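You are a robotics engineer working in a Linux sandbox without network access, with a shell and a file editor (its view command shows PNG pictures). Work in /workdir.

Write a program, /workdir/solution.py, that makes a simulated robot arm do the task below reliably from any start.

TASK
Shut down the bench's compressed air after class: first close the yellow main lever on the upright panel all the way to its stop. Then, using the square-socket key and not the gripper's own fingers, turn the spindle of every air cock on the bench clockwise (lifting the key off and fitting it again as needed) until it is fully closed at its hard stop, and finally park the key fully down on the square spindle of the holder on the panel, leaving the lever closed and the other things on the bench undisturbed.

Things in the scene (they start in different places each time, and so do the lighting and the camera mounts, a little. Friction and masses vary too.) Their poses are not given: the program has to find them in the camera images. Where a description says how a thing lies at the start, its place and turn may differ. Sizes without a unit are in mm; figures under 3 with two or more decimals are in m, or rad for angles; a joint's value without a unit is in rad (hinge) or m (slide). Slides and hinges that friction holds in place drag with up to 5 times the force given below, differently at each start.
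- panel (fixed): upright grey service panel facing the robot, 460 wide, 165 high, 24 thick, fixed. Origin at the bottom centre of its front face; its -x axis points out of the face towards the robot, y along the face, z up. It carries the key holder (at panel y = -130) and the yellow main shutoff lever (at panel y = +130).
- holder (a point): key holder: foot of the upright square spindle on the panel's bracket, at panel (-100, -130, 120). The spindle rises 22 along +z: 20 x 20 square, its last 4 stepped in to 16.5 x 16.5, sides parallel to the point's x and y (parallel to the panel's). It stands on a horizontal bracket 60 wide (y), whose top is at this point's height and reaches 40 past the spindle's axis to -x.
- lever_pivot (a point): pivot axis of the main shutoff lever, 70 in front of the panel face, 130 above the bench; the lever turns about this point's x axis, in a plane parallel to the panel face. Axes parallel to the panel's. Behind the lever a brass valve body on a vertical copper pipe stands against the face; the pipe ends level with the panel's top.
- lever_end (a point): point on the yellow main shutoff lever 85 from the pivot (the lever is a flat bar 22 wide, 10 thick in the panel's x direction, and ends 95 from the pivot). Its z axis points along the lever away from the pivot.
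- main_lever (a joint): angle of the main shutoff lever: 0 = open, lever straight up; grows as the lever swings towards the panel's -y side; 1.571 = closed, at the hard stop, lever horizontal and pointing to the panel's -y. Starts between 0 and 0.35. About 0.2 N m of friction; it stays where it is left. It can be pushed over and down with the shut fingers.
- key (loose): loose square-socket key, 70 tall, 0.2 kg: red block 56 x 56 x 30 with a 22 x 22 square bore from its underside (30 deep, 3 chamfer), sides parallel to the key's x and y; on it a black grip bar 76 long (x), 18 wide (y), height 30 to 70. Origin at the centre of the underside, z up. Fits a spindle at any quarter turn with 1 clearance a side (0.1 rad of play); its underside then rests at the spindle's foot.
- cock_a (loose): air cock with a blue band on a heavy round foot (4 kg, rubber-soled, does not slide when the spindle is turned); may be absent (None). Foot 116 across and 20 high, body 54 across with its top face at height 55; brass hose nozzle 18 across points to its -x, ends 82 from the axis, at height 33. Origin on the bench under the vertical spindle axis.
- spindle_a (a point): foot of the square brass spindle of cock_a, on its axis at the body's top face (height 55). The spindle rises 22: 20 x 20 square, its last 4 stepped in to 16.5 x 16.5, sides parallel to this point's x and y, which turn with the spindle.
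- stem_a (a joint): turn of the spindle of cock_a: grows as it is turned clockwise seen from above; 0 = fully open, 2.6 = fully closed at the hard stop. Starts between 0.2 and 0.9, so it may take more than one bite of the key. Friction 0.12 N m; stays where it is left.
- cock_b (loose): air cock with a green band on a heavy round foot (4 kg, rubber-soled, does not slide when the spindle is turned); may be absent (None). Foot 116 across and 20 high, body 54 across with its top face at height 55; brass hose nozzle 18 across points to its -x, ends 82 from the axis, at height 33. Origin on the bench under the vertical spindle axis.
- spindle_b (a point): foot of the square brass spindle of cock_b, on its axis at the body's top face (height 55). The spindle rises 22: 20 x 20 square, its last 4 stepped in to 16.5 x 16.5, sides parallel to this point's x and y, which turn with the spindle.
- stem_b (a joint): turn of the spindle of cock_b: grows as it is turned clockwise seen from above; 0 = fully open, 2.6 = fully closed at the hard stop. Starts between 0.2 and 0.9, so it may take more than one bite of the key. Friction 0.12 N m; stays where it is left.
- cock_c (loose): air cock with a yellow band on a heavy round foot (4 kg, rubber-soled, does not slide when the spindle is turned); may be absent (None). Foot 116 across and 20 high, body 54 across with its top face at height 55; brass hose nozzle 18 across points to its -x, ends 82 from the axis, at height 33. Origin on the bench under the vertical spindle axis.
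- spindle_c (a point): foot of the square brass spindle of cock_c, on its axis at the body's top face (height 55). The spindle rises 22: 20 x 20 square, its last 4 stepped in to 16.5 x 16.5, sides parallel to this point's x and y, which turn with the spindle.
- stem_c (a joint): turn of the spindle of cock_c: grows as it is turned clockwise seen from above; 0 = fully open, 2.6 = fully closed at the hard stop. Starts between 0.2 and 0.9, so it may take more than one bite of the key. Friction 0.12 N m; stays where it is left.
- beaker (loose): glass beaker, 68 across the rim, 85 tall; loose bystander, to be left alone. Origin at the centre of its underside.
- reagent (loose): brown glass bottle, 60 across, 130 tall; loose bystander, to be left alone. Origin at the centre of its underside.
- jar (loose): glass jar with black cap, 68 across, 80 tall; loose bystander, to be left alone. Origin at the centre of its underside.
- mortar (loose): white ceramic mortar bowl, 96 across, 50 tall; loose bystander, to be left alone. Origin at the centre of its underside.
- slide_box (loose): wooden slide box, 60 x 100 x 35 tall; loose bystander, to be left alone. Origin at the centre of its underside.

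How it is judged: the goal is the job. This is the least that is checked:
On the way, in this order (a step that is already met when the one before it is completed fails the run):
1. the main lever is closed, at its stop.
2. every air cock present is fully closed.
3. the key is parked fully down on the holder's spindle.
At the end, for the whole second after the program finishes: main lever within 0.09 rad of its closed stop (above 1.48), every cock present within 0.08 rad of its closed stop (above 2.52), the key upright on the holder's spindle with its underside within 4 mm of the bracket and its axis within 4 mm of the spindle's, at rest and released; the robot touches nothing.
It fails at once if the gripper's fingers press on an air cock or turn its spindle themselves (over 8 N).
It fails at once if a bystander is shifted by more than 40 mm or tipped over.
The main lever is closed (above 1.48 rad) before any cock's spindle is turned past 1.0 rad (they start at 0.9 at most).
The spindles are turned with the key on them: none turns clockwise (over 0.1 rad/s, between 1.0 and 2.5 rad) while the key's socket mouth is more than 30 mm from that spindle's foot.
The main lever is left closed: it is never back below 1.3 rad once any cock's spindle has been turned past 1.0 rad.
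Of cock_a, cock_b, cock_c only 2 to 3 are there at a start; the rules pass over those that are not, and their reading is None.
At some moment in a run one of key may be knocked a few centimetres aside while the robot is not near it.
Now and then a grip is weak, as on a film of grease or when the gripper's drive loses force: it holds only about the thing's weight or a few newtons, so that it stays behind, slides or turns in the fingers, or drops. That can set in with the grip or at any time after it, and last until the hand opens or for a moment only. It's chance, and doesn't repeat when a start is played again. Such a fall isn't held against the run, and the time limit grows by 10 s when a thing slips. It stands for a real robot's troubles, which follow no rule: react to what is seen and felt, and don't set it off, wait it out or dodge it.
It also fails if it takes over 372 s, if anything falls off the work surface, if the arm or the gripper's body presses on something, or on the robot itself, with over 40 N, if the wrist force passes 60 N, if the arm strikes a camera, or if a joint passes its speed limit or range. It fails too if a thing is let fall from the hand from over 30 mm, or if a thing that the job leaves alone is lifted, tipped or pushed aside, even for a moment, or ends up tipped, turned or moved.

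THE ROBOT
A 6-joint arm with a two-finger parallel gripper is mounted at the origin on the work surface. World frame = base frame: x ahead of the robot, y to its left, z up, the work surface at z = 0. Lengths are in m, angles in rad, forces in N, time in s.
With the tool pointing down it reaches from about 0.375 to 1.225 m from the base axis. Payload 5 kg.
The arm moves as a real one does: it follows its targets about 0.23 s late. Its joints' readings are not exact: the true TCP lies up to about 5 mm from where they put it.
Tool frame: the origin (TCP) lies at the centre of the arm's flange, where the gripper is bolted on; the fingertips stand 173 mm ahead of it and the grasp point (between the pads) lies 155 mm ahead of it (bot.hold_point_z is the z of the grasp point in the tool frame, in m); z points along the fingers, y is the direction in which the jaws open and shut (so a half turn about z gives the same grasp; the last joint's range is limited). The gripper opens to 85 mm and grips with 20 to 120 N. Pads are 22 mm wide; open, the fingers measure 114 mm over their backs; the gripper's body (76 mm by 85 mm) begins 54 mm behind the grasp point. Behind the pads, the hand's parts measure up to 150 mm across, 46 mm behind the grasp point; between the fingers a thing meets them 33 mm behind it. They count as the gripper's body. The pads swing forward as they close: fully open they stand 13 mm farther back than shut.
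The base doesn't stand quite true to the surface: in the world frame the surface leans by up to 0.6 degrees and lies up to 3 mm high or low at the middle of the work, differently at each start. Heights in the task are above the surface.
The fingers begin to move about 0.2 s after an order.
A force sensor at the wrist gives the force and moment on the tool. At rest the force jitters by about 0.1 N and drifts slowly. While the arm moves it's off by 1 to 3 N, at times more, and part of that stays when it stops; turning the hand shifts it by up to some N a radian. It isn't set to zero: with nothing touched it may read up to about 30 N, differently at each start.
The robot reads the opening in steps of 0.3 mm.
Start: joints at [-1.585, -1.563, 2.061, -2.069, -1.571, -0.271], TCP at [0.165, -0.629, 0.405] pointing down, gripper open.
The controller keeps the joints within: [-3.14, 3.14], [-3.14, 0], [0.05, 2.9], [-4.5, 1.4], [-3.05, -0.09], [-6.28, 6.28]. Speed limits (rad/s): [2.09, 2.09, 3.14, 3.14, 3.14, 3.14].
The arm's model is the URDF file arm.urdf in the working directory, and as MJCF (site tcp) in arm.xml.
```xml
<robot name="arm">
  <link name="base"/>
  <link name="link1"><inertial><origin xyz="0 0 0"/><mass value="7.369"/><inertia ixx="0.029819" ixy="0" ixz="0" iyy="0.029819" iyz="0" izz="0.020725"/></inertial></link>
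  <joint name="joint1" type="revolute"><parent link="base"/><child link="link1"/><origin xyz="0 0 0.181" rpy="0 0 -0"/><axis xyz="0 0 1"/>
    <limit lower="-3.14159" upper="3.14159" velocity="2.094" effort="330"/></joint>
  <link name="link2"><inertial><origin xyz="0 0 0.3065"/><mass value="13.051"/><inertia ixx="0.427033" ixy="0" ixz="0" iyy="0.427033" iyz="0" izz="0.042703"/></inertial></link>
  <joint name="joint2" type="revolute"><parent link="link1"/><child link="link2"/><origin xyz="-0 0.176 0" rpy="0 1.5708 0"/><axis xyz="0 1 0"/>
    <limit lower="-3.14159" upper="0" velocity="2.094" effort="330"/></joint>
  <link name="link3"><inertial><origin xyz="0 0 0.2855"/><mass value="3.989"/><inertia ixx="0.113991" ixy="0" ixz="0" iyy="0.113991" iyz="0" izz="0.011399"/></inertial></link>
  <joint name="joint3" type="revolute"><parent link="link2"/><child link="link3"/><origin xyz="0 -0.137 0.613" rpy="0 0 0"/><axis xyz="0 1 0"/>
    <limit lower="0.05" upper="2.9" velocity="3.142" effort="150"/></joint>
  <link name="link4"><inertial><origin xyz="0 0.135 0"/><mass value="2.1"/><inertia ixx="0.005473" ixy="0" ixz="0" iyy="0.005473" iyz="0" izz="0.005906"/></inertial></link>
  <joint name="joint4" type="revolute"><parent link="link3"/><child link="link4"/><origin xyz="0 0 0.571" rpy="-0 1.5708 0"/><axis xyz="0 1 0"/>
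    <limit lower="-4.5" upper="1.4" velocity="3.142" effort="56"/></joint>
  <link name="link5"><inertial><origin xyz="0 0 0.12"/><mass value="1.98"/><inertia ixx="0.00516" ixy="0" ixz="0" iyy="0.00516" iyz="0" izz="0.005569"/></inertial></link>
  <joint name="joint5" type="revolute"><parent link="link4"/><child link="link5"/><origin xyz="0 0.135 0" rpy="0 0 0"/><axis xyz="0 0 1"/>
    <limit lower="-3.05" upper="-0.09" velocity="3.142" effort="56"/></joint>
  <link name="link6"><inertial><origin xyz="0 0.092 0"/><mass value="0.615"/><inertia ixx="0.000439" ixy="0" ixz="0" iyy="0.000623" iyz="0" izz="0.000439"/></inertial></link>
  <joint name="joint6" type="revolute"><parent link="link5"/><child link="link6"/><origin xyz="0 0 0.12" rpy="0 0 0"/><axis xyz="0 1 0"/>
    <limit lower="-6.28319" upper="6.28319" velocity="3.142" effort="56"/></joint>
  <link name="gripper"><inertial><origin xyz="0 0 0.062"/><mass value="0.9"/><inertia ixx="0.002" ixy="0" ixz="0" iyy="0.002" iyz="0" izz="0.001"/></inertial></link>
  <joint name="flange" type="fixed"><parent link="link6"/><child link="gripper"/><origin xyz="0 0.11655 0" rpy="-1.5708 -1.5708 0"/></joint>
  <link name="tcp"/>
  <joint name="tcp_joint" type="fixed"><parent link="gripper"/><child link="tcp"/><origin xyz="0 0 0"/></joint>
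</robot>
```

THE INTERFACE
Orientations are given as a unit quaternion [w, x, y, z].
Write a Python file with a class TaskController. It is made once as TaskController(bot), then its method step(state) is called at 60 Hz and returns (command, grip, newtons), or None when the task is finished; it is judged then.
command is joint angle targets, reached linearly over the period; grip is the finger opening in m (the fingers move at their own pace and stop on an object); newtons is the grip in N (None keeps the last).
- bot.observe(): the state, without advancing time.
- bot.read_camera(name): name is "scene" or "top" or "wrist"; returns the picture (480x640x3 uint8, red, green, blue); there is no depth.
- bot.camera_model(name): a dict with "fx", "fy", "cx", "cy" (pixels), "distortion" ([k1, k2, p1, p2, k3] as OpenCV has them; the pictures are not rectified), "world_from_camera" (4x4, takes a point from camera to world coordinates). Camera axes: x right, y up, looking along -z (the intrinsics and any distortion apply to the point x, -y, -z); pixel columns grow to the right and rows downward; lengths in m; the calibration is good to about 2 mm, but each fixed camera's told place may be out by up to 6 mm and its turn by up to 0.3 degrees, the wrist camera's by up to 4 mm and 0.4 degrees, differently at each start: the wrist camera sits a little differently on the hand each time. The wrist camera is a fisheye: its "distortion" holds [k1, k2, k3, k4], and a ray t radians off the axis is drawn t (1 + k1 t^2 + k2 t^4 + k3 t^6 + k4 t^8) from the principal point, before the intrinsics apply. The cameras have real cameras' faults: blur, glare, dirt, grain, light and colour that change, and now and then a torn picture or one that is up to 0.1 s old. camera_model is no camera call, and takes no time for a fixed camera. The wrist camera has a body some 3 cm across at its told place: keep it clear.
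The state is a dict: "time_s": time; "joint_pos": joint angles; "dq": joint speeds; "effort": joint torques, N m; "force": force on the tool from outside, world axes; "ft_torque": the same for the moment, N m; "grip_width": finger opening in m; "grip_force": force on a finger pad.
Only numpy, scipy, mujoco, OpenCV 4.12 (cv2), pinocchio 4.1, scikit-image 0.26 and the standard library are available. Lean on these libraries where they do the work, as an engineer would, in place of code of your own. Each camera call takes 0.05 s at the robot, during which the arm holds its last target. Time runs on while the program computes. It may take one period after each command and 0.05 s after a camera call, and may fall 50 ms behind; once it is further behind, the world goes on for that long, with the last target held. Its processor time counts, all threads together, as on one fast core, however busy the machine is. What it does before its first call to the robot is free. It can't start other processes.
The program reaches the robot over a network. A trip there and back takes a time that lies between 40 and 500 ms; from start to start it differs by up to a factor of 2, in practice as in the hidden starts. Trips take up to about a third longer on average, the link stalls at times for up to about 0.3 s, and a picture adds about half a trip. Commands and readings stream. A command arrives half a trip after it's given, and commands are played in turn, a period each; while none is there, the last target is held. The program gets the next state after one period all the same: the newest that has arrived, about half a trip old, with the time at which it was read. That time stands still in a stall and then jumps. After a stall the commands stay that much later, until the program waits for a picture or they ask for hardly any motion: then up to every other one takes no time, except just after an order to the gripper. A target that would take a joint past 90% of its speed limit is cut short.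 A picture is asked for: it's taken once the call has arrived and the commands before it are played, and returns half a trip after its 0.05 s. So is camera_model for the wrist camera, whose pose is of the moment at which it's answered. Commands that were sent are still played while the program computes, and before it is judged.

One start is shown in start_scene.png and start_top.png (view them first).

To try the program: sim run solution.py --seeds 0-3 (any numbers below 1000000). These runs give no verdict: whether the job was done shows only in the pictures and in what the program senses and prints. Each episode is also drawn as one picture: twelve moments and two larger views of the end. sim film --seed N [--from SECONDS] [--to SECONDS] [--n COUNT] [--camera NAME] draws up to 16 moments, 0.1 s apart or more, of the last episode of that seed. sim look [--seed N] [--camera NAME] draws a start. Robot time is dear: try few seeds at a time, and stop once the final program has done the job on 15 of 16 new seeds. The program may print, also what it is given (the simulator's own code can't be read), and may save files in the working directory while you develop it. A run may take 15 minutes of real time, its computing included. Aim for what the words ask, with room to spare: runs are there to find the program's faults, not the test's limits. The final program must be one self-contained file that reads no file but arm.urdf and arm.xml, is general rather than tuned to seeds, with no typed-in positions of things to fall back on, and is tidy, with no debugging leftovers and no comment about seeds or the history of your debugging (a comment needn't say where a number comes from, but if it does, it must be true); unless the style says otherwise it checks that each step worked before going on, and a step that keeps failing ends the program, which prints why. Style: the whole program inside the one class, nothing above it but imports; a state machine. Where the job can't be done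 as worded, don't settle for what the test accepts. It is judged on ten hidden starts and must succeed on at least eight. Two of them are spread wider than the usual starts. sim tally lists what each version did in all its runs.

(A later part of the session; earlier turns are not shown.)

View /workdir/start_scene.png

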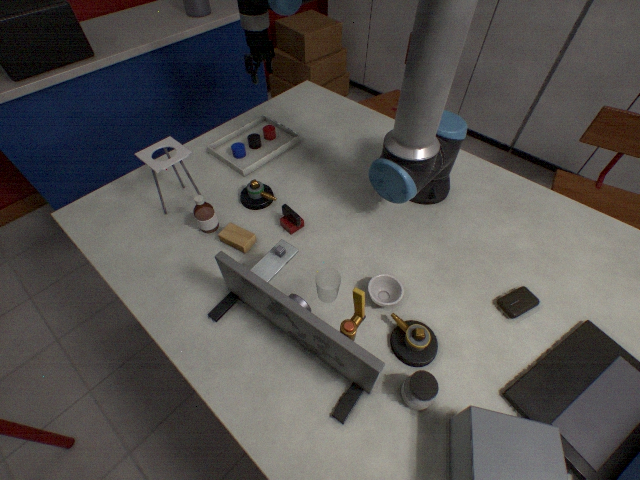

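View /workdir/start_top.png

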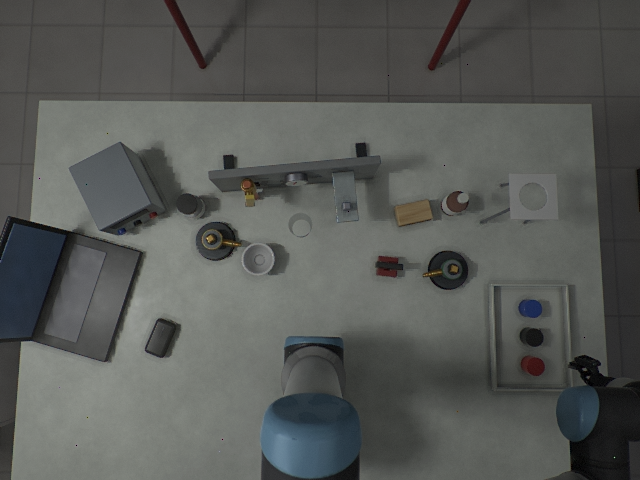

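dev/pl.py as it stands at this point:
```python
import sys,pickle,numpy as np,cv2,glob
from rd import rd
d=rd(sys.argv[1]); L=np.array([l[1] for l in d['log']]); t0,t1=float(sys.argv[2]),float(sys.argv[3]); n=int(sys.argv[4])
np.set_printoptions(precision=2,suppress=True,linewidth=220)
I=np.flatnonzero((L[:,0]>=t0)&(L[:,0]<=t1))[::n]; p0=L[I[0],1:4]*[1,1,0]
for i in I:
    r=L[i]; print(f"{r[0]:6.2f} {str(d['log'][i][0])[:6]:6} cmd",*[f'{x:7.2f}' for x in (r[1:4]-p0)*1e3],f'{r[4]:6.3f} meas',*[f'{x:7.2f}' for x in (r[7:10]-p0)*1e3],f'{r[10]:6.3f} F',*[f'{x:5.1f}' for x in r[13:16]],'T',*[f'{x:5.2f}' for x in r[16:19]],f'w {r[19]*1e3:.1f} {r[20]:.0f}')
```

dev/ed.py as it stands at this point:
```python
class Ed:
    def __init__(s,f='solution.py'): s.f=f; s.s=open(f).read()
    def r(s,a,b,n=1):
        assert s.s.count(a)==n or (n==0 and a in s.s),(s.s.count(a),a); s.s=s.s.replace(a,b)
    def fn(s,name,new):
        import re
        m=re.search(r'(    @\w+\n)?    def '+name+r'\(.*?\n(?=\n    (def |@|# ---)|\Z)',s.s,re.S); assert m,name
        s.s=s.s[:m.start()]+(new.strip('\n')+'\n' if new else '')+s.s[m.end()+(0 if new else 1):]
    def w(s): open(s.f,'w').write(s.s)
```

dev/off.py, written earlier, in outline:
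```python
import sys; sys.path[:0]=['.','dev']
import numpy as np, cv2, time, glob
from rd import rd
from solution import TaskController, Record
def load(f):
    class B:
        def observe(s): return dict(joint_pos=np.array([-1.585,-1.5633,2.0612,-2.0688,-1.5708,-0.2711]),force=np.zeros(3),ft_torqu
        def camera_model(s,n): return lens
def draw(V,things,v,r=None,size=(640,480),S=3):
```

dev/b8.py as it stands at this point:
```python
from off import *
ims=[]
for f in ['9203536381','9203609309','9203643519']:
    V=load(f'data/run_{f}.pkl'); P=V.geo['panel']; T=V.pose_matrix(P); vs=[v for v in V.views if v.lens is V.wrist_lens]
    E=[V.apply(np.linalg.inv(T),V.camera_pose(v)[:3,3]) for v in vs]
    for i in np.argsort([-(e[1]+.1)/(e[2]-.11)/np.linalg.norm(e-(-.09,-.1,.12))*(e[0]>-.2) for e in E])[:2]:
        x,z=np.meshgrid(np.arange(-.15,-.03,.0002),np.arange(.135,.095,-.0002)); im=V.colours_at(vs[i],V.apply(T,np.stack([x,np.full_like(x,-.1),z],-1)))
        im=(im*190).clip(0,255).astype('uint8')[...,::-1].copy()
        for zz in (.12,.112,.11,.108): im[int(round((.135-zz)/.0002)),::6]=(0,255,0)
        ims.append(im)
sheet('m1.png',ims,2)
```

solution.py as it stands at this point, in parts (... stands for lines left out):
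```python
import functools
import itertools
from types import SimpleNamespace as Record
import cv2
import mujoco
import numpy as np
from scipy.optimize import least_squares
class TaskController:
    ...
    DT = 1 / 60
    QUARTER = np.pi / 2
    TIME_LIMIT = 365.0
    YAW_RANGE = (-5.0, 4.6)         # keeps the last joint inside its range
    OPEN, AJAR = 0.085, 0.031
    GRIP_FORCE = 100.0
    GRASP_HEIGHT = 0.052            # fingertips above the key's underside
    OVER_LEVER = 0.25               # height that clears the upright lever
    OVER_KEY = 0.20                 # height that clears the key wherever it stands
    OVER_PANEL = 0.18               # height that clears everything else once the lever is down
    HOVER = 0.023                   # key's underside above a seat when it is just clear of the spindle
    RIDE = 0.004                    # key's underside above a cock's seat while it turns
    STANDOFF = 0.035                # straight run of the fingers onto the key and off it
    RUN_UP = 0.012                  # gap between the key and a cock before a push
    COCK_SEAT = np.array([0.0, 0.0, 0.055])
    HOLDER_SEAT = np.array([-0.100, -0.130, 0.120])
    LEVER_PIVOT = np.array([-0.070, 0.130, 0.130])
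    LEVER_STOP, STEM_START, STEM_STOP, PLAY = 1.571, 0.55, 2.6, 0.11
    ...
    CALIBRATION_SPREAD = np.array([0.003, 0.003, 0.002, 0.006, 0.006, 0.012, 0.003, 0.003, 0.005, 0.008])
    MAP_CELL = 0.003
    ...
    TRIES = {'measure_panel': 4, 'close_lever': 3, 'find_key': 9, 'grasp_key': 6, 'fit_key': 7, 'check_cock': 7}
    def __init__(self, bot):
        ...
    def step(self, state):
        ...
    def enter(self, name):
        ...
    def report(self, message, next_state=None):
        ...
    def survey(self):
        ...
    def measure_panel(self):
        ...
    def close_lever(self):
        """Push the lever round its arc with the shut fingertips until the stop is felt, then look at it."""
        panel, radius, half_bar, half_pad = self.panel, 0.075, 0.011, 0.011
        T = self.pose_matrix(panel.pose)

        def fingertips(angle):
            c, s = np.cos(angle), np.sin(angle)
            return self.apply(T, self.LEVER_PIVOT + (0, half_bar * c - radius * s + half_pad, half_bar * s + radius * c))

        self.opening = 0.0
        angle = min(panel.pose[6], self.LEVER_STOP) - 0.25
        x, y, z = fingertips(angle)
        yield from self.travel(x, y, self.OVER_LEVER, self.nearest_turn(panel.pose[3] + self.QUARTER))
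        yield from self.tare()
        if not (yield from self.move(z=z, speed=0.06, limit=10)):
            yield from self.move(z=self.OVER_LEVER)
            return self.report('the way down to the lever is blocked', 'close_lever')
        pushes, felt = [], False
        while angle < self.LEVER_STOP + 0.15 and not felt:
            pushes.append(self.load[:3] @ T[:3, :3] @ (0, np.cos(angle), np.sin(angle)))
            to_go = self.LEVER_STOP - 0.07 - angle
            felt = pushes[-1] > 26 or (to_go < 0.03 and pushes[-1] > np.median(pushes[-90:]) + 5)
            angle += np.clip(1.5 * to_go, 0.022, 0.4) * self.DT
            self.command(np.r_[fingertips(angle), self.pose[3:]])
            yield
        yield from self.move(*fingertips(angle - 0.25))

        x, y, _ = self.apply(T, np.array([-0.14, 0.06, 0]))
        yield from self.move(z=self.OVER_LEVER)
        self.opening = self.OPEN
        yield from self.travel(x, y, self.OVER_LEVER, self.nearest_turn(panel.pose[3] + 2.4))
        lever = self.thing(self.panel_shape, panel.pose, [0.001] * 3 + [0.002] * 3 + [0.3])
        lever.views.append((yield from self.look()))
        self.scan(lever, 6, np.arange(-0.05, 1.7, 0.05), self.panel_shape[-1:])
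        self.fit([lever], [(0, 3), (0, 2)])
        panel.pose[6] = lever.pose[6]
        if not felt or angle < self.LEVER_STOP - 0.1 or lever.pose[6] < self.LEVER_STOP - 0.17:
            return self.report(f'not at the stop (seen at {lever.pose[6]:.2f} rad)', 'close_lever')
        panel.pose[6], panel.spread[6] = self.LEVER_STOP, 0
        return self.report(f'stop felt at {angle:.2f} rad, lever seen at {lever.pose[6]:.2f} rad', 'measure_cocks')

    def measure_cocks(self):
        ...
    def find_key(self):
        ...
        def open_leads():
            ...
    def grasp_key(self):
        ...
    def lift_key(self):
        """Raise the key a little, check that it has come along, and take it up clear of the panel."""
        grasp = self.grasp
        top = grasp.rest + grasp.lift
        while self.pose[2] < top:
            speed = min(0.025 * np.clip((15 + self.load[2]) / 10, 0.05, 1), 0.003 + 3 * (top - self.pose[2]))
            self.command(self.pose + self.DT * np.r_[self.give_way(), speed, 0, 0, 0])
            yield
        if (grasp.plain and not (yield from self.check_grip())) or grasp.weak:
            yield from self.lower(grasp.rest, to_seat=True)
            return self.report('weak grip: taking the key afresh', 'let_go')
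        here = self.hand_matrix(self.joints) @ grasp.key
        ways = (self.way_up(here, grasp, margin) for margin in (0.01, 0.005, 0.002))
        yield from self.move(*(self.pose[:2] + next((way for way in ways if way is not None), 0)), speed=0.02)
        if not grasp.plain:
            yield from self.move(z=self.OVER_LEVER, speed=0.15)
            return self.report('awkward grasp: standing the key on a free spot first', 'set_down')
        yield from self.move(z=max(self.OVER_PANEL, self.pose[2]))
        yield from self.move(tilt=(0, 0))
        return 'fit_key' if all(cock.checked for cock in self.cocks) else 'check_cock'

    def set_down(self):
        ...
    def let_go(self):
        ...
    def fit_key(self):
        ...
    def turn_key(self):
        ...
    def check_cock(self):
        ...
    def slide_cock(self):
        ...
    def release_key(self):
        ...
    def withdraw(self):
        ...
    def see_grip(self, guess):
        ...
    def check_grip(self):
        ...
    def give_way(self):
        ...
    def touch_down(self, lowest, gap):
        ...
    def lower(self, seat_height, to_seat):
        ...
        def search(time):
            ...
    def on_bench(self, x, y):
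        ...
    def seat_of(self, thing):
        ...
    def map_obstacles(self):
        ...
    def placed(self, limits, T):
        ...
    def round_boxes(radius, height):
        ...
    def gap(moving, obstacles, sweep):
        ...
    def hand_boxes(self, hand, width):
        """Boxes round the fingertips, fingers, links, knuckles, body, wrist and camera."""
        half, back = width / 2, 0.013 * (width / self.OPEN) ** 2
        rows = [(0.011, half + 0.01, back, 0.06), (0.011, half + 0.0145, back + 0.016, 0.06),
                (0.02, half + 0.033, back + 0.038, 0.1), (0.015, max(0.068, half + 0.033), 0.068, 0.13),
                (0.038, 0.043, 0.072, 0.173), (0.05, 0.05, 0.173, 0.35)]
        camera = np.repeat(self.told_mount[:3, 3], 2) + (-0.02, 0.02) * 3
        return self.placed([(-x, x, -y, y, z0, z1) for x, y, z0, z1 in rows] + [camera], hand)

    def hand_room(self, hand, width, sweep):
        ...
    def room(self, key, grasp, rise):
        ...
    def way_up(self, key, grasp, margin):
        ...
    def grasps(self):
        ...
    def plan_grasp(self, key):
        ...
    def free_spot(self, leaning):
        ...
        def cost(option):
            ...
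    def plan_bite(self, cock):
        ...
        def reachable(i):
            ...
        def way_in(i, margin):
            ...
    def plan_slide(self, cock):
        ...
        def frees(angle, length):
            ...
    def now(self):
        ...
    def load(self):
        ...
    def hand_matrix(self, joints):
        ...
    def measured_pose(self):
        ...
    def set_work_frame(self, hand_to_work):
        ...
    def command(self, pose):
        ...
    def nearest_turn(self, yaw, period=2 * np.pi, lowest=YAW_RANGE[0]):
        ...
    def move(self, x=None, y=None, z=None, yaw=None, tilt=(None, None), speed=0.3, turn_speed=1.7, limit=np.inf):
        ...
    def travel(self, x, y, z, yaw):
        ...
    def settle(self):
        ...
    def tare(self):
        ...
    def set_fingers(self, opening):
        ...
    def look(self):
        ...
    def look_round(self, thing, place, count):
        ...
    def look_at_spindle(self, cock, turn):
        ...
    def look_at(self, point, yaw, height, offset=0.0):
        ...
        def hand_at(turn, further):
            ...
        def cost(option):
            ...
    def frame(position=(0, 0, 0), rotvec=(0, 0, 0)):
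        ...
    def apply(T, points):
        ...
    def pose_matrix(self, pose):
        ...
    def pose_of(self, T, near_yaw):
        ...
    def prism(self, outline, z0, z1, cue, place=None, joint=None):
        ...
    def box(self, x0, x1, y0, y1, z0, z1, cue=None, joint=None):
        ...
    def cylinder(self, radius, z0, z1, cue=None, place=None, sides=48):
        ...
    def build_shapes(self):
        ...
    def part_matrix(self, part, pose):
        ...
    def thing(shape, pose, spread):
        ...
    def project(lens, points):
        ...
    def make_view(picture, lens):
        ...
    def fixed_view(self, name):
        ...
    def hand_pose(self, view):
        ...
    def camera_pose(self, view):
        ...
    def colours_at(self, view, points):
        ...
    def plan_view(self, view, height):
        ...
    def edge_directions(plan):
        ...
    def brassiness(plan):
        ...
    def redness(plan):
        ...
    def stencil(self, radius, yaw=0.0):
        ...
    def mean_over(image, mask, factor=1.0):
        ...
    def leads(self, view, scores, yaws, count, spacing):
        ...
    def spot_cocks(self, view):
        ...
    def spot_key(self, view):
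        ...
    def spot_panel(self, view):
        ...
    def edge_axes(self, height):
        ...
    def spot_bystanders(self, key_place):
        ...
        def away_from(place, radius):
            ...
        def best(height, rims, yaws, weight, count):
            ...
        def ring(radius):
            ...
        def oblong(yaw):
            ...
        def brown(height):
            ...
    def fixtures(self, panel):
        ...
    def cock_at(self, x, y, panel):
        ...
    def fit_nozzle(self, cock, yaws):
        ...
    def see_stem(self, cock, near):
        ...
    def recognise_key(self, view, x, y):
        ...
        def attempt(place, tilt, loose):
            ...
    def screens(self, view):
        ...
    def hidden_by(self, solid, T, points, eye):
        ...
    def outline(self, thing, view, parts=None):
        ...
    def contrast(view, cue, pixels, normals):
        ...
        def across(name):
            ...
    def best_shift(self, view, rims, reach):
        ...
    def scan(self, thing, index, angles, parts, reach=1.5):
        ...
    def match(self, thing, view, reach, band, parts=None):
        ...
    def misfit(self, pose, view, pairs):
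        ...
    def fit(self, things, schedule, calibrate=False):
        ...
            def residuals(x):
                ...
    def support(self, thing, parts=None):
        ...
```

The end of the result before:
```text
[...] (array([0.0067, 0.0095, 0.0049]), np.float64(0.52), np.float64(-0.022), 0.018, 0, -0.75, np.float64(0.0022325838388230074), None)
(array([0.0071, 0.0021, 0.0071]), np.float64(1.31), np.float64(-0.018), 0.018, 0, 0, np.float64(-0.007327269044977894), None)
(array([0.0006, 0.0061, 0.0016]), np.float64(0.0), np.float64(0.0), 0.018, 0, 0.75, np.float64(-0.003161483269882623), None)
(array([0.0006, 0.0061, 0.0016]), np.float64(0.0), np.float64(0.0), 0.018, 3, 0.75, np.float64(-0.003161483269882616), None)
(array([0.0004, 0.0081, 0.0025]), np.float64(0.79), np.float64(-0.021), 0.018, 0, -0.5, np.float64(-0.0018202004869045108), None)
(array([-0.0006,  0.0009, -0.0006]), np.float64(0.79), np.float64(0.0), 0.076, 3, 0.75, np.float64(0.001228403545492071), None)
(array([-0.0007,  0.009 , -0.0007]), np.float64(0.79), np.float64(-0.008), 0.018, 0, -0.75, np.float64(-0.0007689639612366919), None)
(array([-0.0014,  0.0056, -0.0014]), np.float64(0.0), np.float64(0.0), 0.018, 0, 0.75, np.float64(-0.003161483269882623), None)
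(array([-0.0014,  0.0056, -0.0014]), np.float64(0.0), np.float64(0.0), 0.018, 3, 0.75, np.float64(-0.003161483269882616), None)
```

```bash
cd /workdir && python dev/pl.py data/run_1093829848.pkl 97.45 97.9 2 | cut -c100-; cat > dev/e27.py <<'E'
from ed import Ed
e=Ed()
e.r("""(0.011, half + 0.0145, back + 0.016, 0.06),
                (0.02, half + 0.033, back + 0.038, 0.1), (0.015, max(0.068, half + 0.033), 0.068, 0.13),
                (0.038, 0.043, 0.072, 0.173), (0.05, 0.05, 0.173, 0.35)]""","""(0.011, half + 0.0145, back + 0.016, 0.06),
                (0.02, half + 0.024, back + 0.038, 0.1), (0.02, half + 0.033, back + 0.043, 0.1),
                (0.015, max(0.068, half + 0.033), 0.068, 0.13), (0.038, 0.043, 0.072, 0.173), (0.05, 0.05, 0.173, 0.35)]""")
e.r("""        if (grasp.plain and not (yield from self.check_grip())) or grasp.weak:
            yield from self.lower(grasp.rest, to_seat=True)
            return self.report('weak grip: taking the key afresh', 'let_go')
""","""        if (grasp.plain and not (yield from self.check_grip())) or grasp.weak:
            if (yield from self.lower(grasp.rest + 0.001 - self.RIDE, to_seat=False)):
                return self.report('weak grip: taking the key afresh', 'let_go')
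            yield from self.move(z=top, speed=0.02)
""")
e.r("""        while self.pose[2] < top:
""","""        while self.pose[2] < top and not grasp.weak:
""")
e.r("while angle < self.LEVER_STOP + 0.15 and not felt","while angle < self.LEVER_STOP + 0.25 and not felt")
e.r("to_go = self.LEVER_STOP - 0.07 - angle","to_go = self.LEVER_STOP - 0.1 - angle")
e.r("""        if not felt or angle < self.LEVER_STOP - 0.1 or lever.pose[6] < self.LEVER_STOP - 0.17:
""","""        least, most = sorted((angle, lever.pose[6]))
        if not felt or most < self.LEVER_STOP - 0.07 or least < self.LEVER_STOP - 0.17:
""")
e.w()
E
python dev/e27.py; python dev/b4.py | head -10; awk 'length>120{print FILENAME": "FNR": "length}' solution.py
```

```text
  0.9 T  0.06 -0.15 -0.01 w 74.0 116
 -0.7 T  0.02 -0.00 -0.01 w 74.0 117
 -1.6 T -0.00  0.09 -0.00 w 74.0 117
 -2.1 T -0.00  0.11  0.00 w 74.3 94
 -2.3 T -0.02  0.14  0.00 w 75.5 28
 -2.2 T -0.02  0.12  0.00 w 75.5 19
 -2.0 T -0.10  0.12 -0.02 w 75.8 16
  4.9 T  0.34 -0.18  0.05 w 73.8 112
  0.8 T  0.11  0.02  0.01 w 73.8 116
 -0.8 T  0.04  0.09 -0.00 w 73.8 116
 -1.6 T  0.01  0.11 -0.00 w 73.8 116
 -2.1 T -0.00  0.12 -0.00 w 73.8 116
 -2.3 T -0.01  0.13 -0.01 w 73.8 116
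 -2.5 T -0.02  0.13 -0.01 w 73.8 116
9203536381 1.2 0.03 (np.True_, array([0.4376, 0.1562, 0.0531, 2.1898, 0.    , 0.    ]), np.float64(0.031))
9203609309 1.28 0.31 None
9203643519 0.93 0.03 (np.True_, array([ 0.4577,  0.1467,  0.0517, -1.805 ,  0.    ,  0.    ]), np.float64(0.031))
7365235561 1.35 0.05 (np.True_, array([ 0.4914, -0.1715,  0.048 , -3.0787,  0.    ,  0.    ]), np.float64(0.031))
7365370961 0.79 0.03 (np.False_, array([0.4723, 0.1706, 0.0348, 3.0726, 0.    , 0.    ]), 0.085)
7842960967 0.87 0.03 (np.True_, array([ 0.4605, -0.2152,  0.0478, -2.3596,  0.    ,  0.    ]), np.float64(0.031))
7843000400 1.09 0.04 (np.True_, array([ 0.4121, -0.0215,  0.0511,  2.5218,  0.    ,  0.    ]), np.float64(0.031))
7843261446 0.76 0.02 (np.True_, array([ 0.4731, -0.2368,  0.0501,  1.8091,  0.    ,  0.    ]), np.float64(0.031))
8691214726 0.9 0.07 (np.False_, array([ 0.5506,  0.1861,  0.0508,  0.9379, -0.    , -0.7854]), np.float64(0.031))
9203661048 0.89 0.03 (np.True_, array([ 0.4123,  0.2648,  0.0525, -2.7964,  0.    ,  0.    ]), np.float64(0.031))
solution.py: 143: 121
solution.py: 522: 124
solution.py: 566: 127
solution.py: 590: 131
solution.py: 716: 127
solution.py: 860: 122
solution.py: 864: 126
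solution.py: 876: 123
solution.py: 944: 124
solution.py: 1028: 125
solution.py: 1126: 122
solution.py: 1141: 127
solution.py: 1164: 122
solution.py: 1183: 123
solution.py: 1201: 125
solution.py: 1287: 121
```

```bash
cd /workdir && cat > dev/b10.py <<'E'
from off import *
f='7365370961'
V=load(f'data/run_{f}.pkl'); d=rd(f'data/run_{f}.pkl'); g=V.geo
i=next(i for i,v in enumerate(V.views) if v.state=='grasp_key'); V.top_view=V.views[0]; V.wrist_views=[v for v in V.views[:i+1] if v.lens is V.wrist_lens]
V.panel=V.thing(V.panel_shape,g['panel'],[0]*7); V.holder=V.panel; V.cocks=[Record(pose=c) for c in g['cocks']]; V.map_obstacles()
key=next(x[0]['key'] for x in d['geo'] if x[0]['key'] is not None); V.bystanders=V.spot_bystanders(key[:3]); V.map_obstacles(); print(key,g['panel'])
for side in (0,np.pi):
    hand=V.frame(key[:3]+(0,0,.052),(0,0,key[3]+side)); B=V.hand_boxes(hand,.031)
    for o in V.obstacles.others+V.obstacles.cocks: print(o[0][0],np.round([V.gap((B[0][i:i+1],B[1][i:i+1],B[2]),[o],np.array([0,0,.2])) for i in range(8)],3))
E
python dev/b10.py; grep -n "" solution.py | sed -n '143p;522p;566p;590p;716p;860p;864p;876p;944p;1028p;1126p;1141p;1164p;1183p;1201p;1287p'
```

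```text
[ 0.4723  0.1706 -0.0022  1.5018  0.0069 -0.0018  0.    ] [ 0.6591  0.0204  0.0006  0.0366 -0.0031  0.0027  0.15  ]
[0.6713 0.0211 0.0831] [0.079 0.074 0.065 0.056 0.036 0.061 0.078 0.099]
[0.563  0.264  0.0256] [0.038 0.035 0.039 0.044 0.067 0.071 0.172 0.122]
[ 0.569 -0.237  0.02 ] [0.328 0.328 0.319 0.319 0.324 0.301 0.289 0.401]
[ 0.626  -0.345   0.0677] [0.466 0.466 0.456 0.455 0.459 0.438 0.425 0.541]
[0.548  0.18   0.0435] [0.013 0.008 0.003 0.008 0.032 0.036 0.137 0.086]
[0.647  0.378  0.0423] [0.17  0.17  0.161 0.161 0.166 0.143 0.138 0.125]
[ 0.4594 -0.0991  0.0129] [0.194 0.194 0.185 0.185 0.19  0.167 0.187 0.267]
[ 0.4238 -0.3218  0.0137] [0.421 0.421 0.412 0.412 0.417 0.394 0.382 0.494]
[0.6713 0.0211 0.0831] [0.079 0.074 0.065 0.056 0.036 0.061 0.078 0.076]
[0.563  0.264  0.0256] [0.038 0.035 0.039 0.044 0.067 0.071 0.172 0.122]
[ 0.569 -0.237  0.02 ] [0.328 0.328 0.319 0.319 0.324 0.301 0.289 0.236]
[ 0.626  -0.345   0.0677] [0.466 0.466 0.456 0.455 0.459 0.438 0.425 0.374]
[0.548  0.18   0.0435] [0.013 0.008 0.003 0.008 0.032 0.036 0.137 0.086]
[0.647  0.378  0.0423] [0.17  0.17  0.161 0.161 0.166 0.143 0.138 0.243]
[ 0.4594 -0.0991  0.0129] [0.194 0.194 0.185 0.185 0.19  0.167 0.187 0.134]
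[ 0.4238 -0.3218  0.0137] [0.421 0.421 0.412 0.412 0.417 0.394 0.382 0.329]
143:            return self.apply(T, self.LEVER_PIVOT + (0, half_bar * c - radius * s + half_pad, half_bar * s + radius * c))
522:            return np.array([radius * np.cos(angle), radius * np.sin(angle), 0, min(time, 3) / 40 * np.sin(3 * time), 0, 0])
566:        return [(-radius * a, radius * a, -radius * b, radius * b, 0.0, height) for a, b in ((1, 0.52), (0.52, 1), (0.8, 0.8))]
590:        return self.gap(self.hand_boxes(hand, width), [self.obstacles.bench, *self.obstacles.others, *self.obstacles.cocks], sweep)
716:        around = self.obstacles.others + [boxes for boxes, other in zip(self.obstacles.cocks, self.cocks) if other is not cock]
860:        return (yield from self.look_at(self.seat_of(cock) + (0, 0, 0.015), self.pose[3] + turn, self.OVER_PANEL, -0.055))
864:        samples = point + np.array([(x, y, z) for x in (-0.025, 0, 0.025) for y in (-0.025, 0, 0.025) for z in (-0.01, 0.02)])
876:        options = [(turn, further) for turn in np.arange(-5, 7) * np.pi / 6 for further in ((0,) if offset else (0, 0.08))]
944:                                    (-0.082, 0.0, -0.009, 0.009, 0.024, 0.042), (-0.014, 0.014, -0.014, 0.014, 0.0, 0.077)])
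1028:        return np.log(self.colours_at(view, np.stack([self.map_x, self.map_y, np.full_like(self.map_x, height)], -1)) + 0.06)
1126:            scores = [weight * (self.mean_over(axes.real, rim, normal.real) + self.mean_over(axes.imag, rim, normal.imag))
1141:            return self.mean_over(self.brassiness(self.plan_view(self.top_view, height)), np.hypot(*self.stencil(0.02)) < 0.02)
1164:        cock = self.thing(self.cock_shape[:3], [x, y, panel.pose[2], 0, 0, 0, 0], [0.02, 0.02, 0.005, 0, 0.004, 0.004, 0])
1183:            if not any(self.hidden_by(*solid, corners, camera[:3, 3]).any() for solid in cock.others + self.screens(view)):
1201:        seats = [seat for seat in map(self.seat_of, (*self.cocks, self.holder)) if np.hypot(seat[0] - x, seat[1] - y) < 0.05]
1287:            scores.append(sum(self.best_shift(view, self.outline(thing, view, parts), reach)[1] for view in thing.views))
```

```bash
cd /workdir && cat > dev/b11.py <<'E'
from off import *
V=load('data/run_7365370961.pkl')
sheet('m1.png',[draw(V,[],V.views[i]) for i in (0,2,3,4,13,14)])
E
python dev/b11.py
```

View /workdir/m1.png

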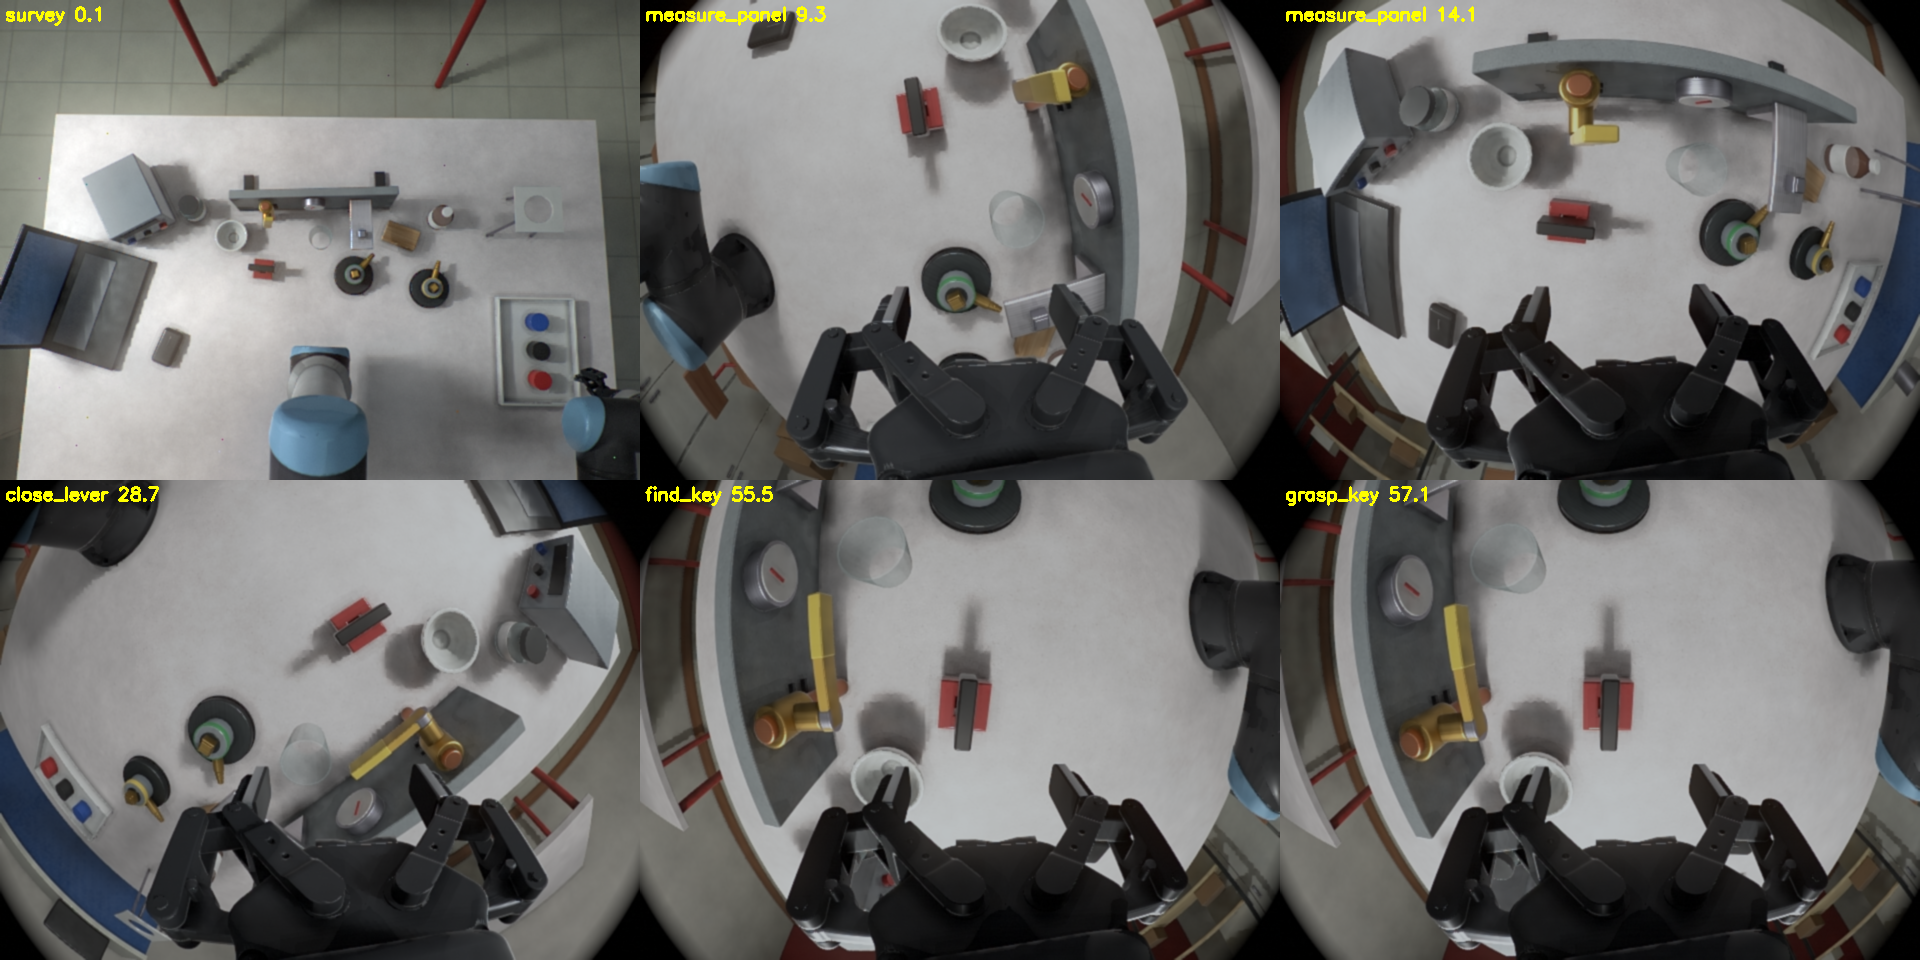

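```bash
cd /workdir && cat > dev/b12.py <<'E'
from off import *
def ring(V,m,R):
    x,y=V.stencil(R+.01); r=np.hypot(x,y)+1e-9; rim=np.exp(-((r-R)/.002)**2); d=((x+1j*y)/r)**2
    return V.mean_over(m.real,rim,d.real)+V.mean_over(m.imag,rim,d.imag)
for f in ['9203536381','9203609309','9203643519','7365235561','7365370961','7842960967','7843000400','7843261446','8691214726','9203661048','718917350','719143028','719119092','1094239516']:
    V=load(f'data/run_{f}.pkl'); d=rd(f'data/run_{f}.pkl'); g=V.geo
    i=next(i for i,v in enumerate(V.views) if v.state=='grasp_key'); V.top_view=V.views[0]; V.wrist_views=[v for v in V.views[:i+1] if v.lens is V.wrist_lens]
    key=next(x[0]['key'] for x in d['geo'] if x[0]['key'] is not None); C=next(x[0]['cocks'] for x in d['geo'] if x[0]['cocks'])
    aw=lambda p,r:np.hypot(V.map_x-p[0],V.map_y-p[1])>r
    free=aw(key,.06)&~aw(g['panel'],.54)&np.all([aw(c,.085) for c in C],0)
    mo=V.leads(V.top_view,[free*ring(V,V.edge_axes(.05),.047)],[0],1,.06)[0]; free&=aw(mo[1:3],.08)
    m=V.edge_axes(.083); print(f)
    for s in (ring(V,m,.033),ring(V,m,.033)-.7*ring(V,m,.041),ring(V,m,.033)-.4*ring(V,m,.041)-.4*ring(V,m,.025)):
        print('   ',' '.join(f'{l[0]:.2f}({l[1]*100:.0f},{l[2]*100:.0f})' for l in V.leads(V.top_view,[s*free],[0],5,.06)))
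E
python dev/b12.py
```

```text
9203536381
    0.42(54,6) 0.41(66,32) 0.37(60,-38) 0.23(95,35) 0.23(73,1)
    0.38(66,33) 0.35(54,6) 0.29(60,-38) 0.24(95,-35) 0.23(95,-47)
    0.34(54,6) 0.25(60,-38) 0.23(66,32) 0.18(95,39) 0.17(73,1)
9203609309
    0.50(58,-36) 0.43(59,3) 0.36(65,38) 0.29(95,44) 0.27(28,41)
    0.40(65,38) 0.38(59,3) 0.36(58,-36) 0.21(95,-30) 0.20(95,-38)
    0.35(59,3) 0.31(58,-37) 0.23(65,38) 0.19(95,41) 0.16(63,43)
9203643519
    0.50(45,3) 0.47(61,36) 0.38(55,-38) 0.26(95,37) 0.23(60,-19)
    0.47(45,3) 0.41(61,36) 0.36(55,-38) 0.26(95,-31) 0.25(70,-23)
    0.41(46,3) 0.31(55,-38) 0.29(61,36) 0.19(95,35) 0.16(58,46)
7365235561
    0.47(59,-38) 0.47(56,6) 0.38(63,35) 0.22(71,-13) 0.21(64,-32)
    0.39(56,6) 0.37(64,35) 0.34(59,-38) 0.21(95,-44) 0.21(95,-32)
    0.38(56,6) 0.29(59,-38) 0.24(64,35) 0.16(71,-13) 0.15(75,-57)
7365370961
    0.35(65,38) 0.34(55,18) 0.33(63,-34) 0.33(56,0) 0.23(95,32)
    0.32(56,0) 0.26(63,-34) 0.22(65,38) 0.22(72,21) 0.20(55,52)
    0.33(56,0) 0.22(65,38) 0.21(63,-34) 0.19(64,-51) 0.17(55,18)
7842960967
    0.56(51,-1) 0.37(57,36) 0.33(64,-34) 0.21(58,30) 0.20(57,-35)
    0.51(51,-1) 0.32(57,36) 0.19(56,52) 0.19(65,-34) 0.18(89,-42)
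    0.49(51,-1) 0.19(57,36) 0.18(65,-34) 0.16(89,51) 0.16(82,53)
7843000400
    0.48(55,7) 0.34(62,30) 0.32(62,-36) 0.24(73,-0) 0.22(58,37)
    0.41(55,7) 0.29(63,-36) 0.27(63,30) 0.21(80,-18) 0.18(61,-48)
    0.39(55,7) 0.19(62,-36) 0.18(63,30) 0.17(65,-54) 0.15(77,-49)
7843261446
    0.44(58,35) 0.34(55,-36) 0.29(45,-2) 0.22(95,40) 0.22(46,56)
    0.34(58,35) 0.27(45,-2) 0.25(55,-36) 0.19(76,57) 0.18(88,53)
    0.24(45,-2) 0.24(58,35) 0.20(55,-36) 0.16(58,47) 0.16(46,56)
8691214726
    0.45(56,2) 0.41(59,-36) 0.36(75,41) 0.30(28,41) 0.25(95,51)
    0.37(75,41) 0.36(56,2) 0.34(59,-36) 0.24(95,51) 0.20(57,-42)
    0.34(56,2) 0.26(59,-36) 0.25(75,41) 0.17(95,53) 0.16(95,35)
9203661048
    0.56(45,5) 0.37(62,-35) 0.31(64,38) 0.25(58,-21) 0.23(46,51)
    0.49(45,5) 0.28(62,-35) 0.25(94,-24) 0.21(64,37) 0.21(62,-51)
    0.47(45,5) 0.23(62,-35) 0.18(64,38) 0.18(94,-24) 0.17(82,-48)
718917350
    0.36(60,-40) 0.34(58,35) 0.33(42,-13) 0.25(73,9) 0.23(95,41)
    0.31(58,35) 0.27(42,-13) 0.27(60,-40) 0.18(88,-41) 0.17(76,55)
    0.25(42,-13) 0.23(60,-40) 0.22(95,41) 0.20(58,35) 0.16(88,-41)
719143028
    0.54(46,2) 0.39(62,38) 0.32(69,-39) 0.23(95,29) 0.21(95,35)
    0.46(46,2) 0.32(69,-39) 0.30(62,38) 0.22(60,44) 0.18(79,36)
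    0.44(46,2) 0.24(69,-39) 0.22(62,38) 0.18(95,31) 0.18(60,44)
719119092
    0.45(41,1) 0.37(64,36) 0.31(58,-38) 0.20(88,-44) 0.19(52,-39)
    0.38(41,1) 0.27(64,36) 0.21(94,-39) 0.20(94,3) 0.19(58,-39)
    0.37(41,1) 0.20(64,36) 0.15(59,-38) 0.15(59,-58) 0.14(87,-47)
1094239516
    0.44(57,-40) 0.38(66,33) 0.36(53,-1) 0.23(95,-18) 0.23(95,-45)
    0.36(57,-40) 0.32(66,33) 0.32(53,-1) 0.18(88,-23) 0.17(88,-44)
    0.35(57,-40) 0.33(53,-1) 0.23(66,33) 0.16(95,26) 0.15(95,-42)
```

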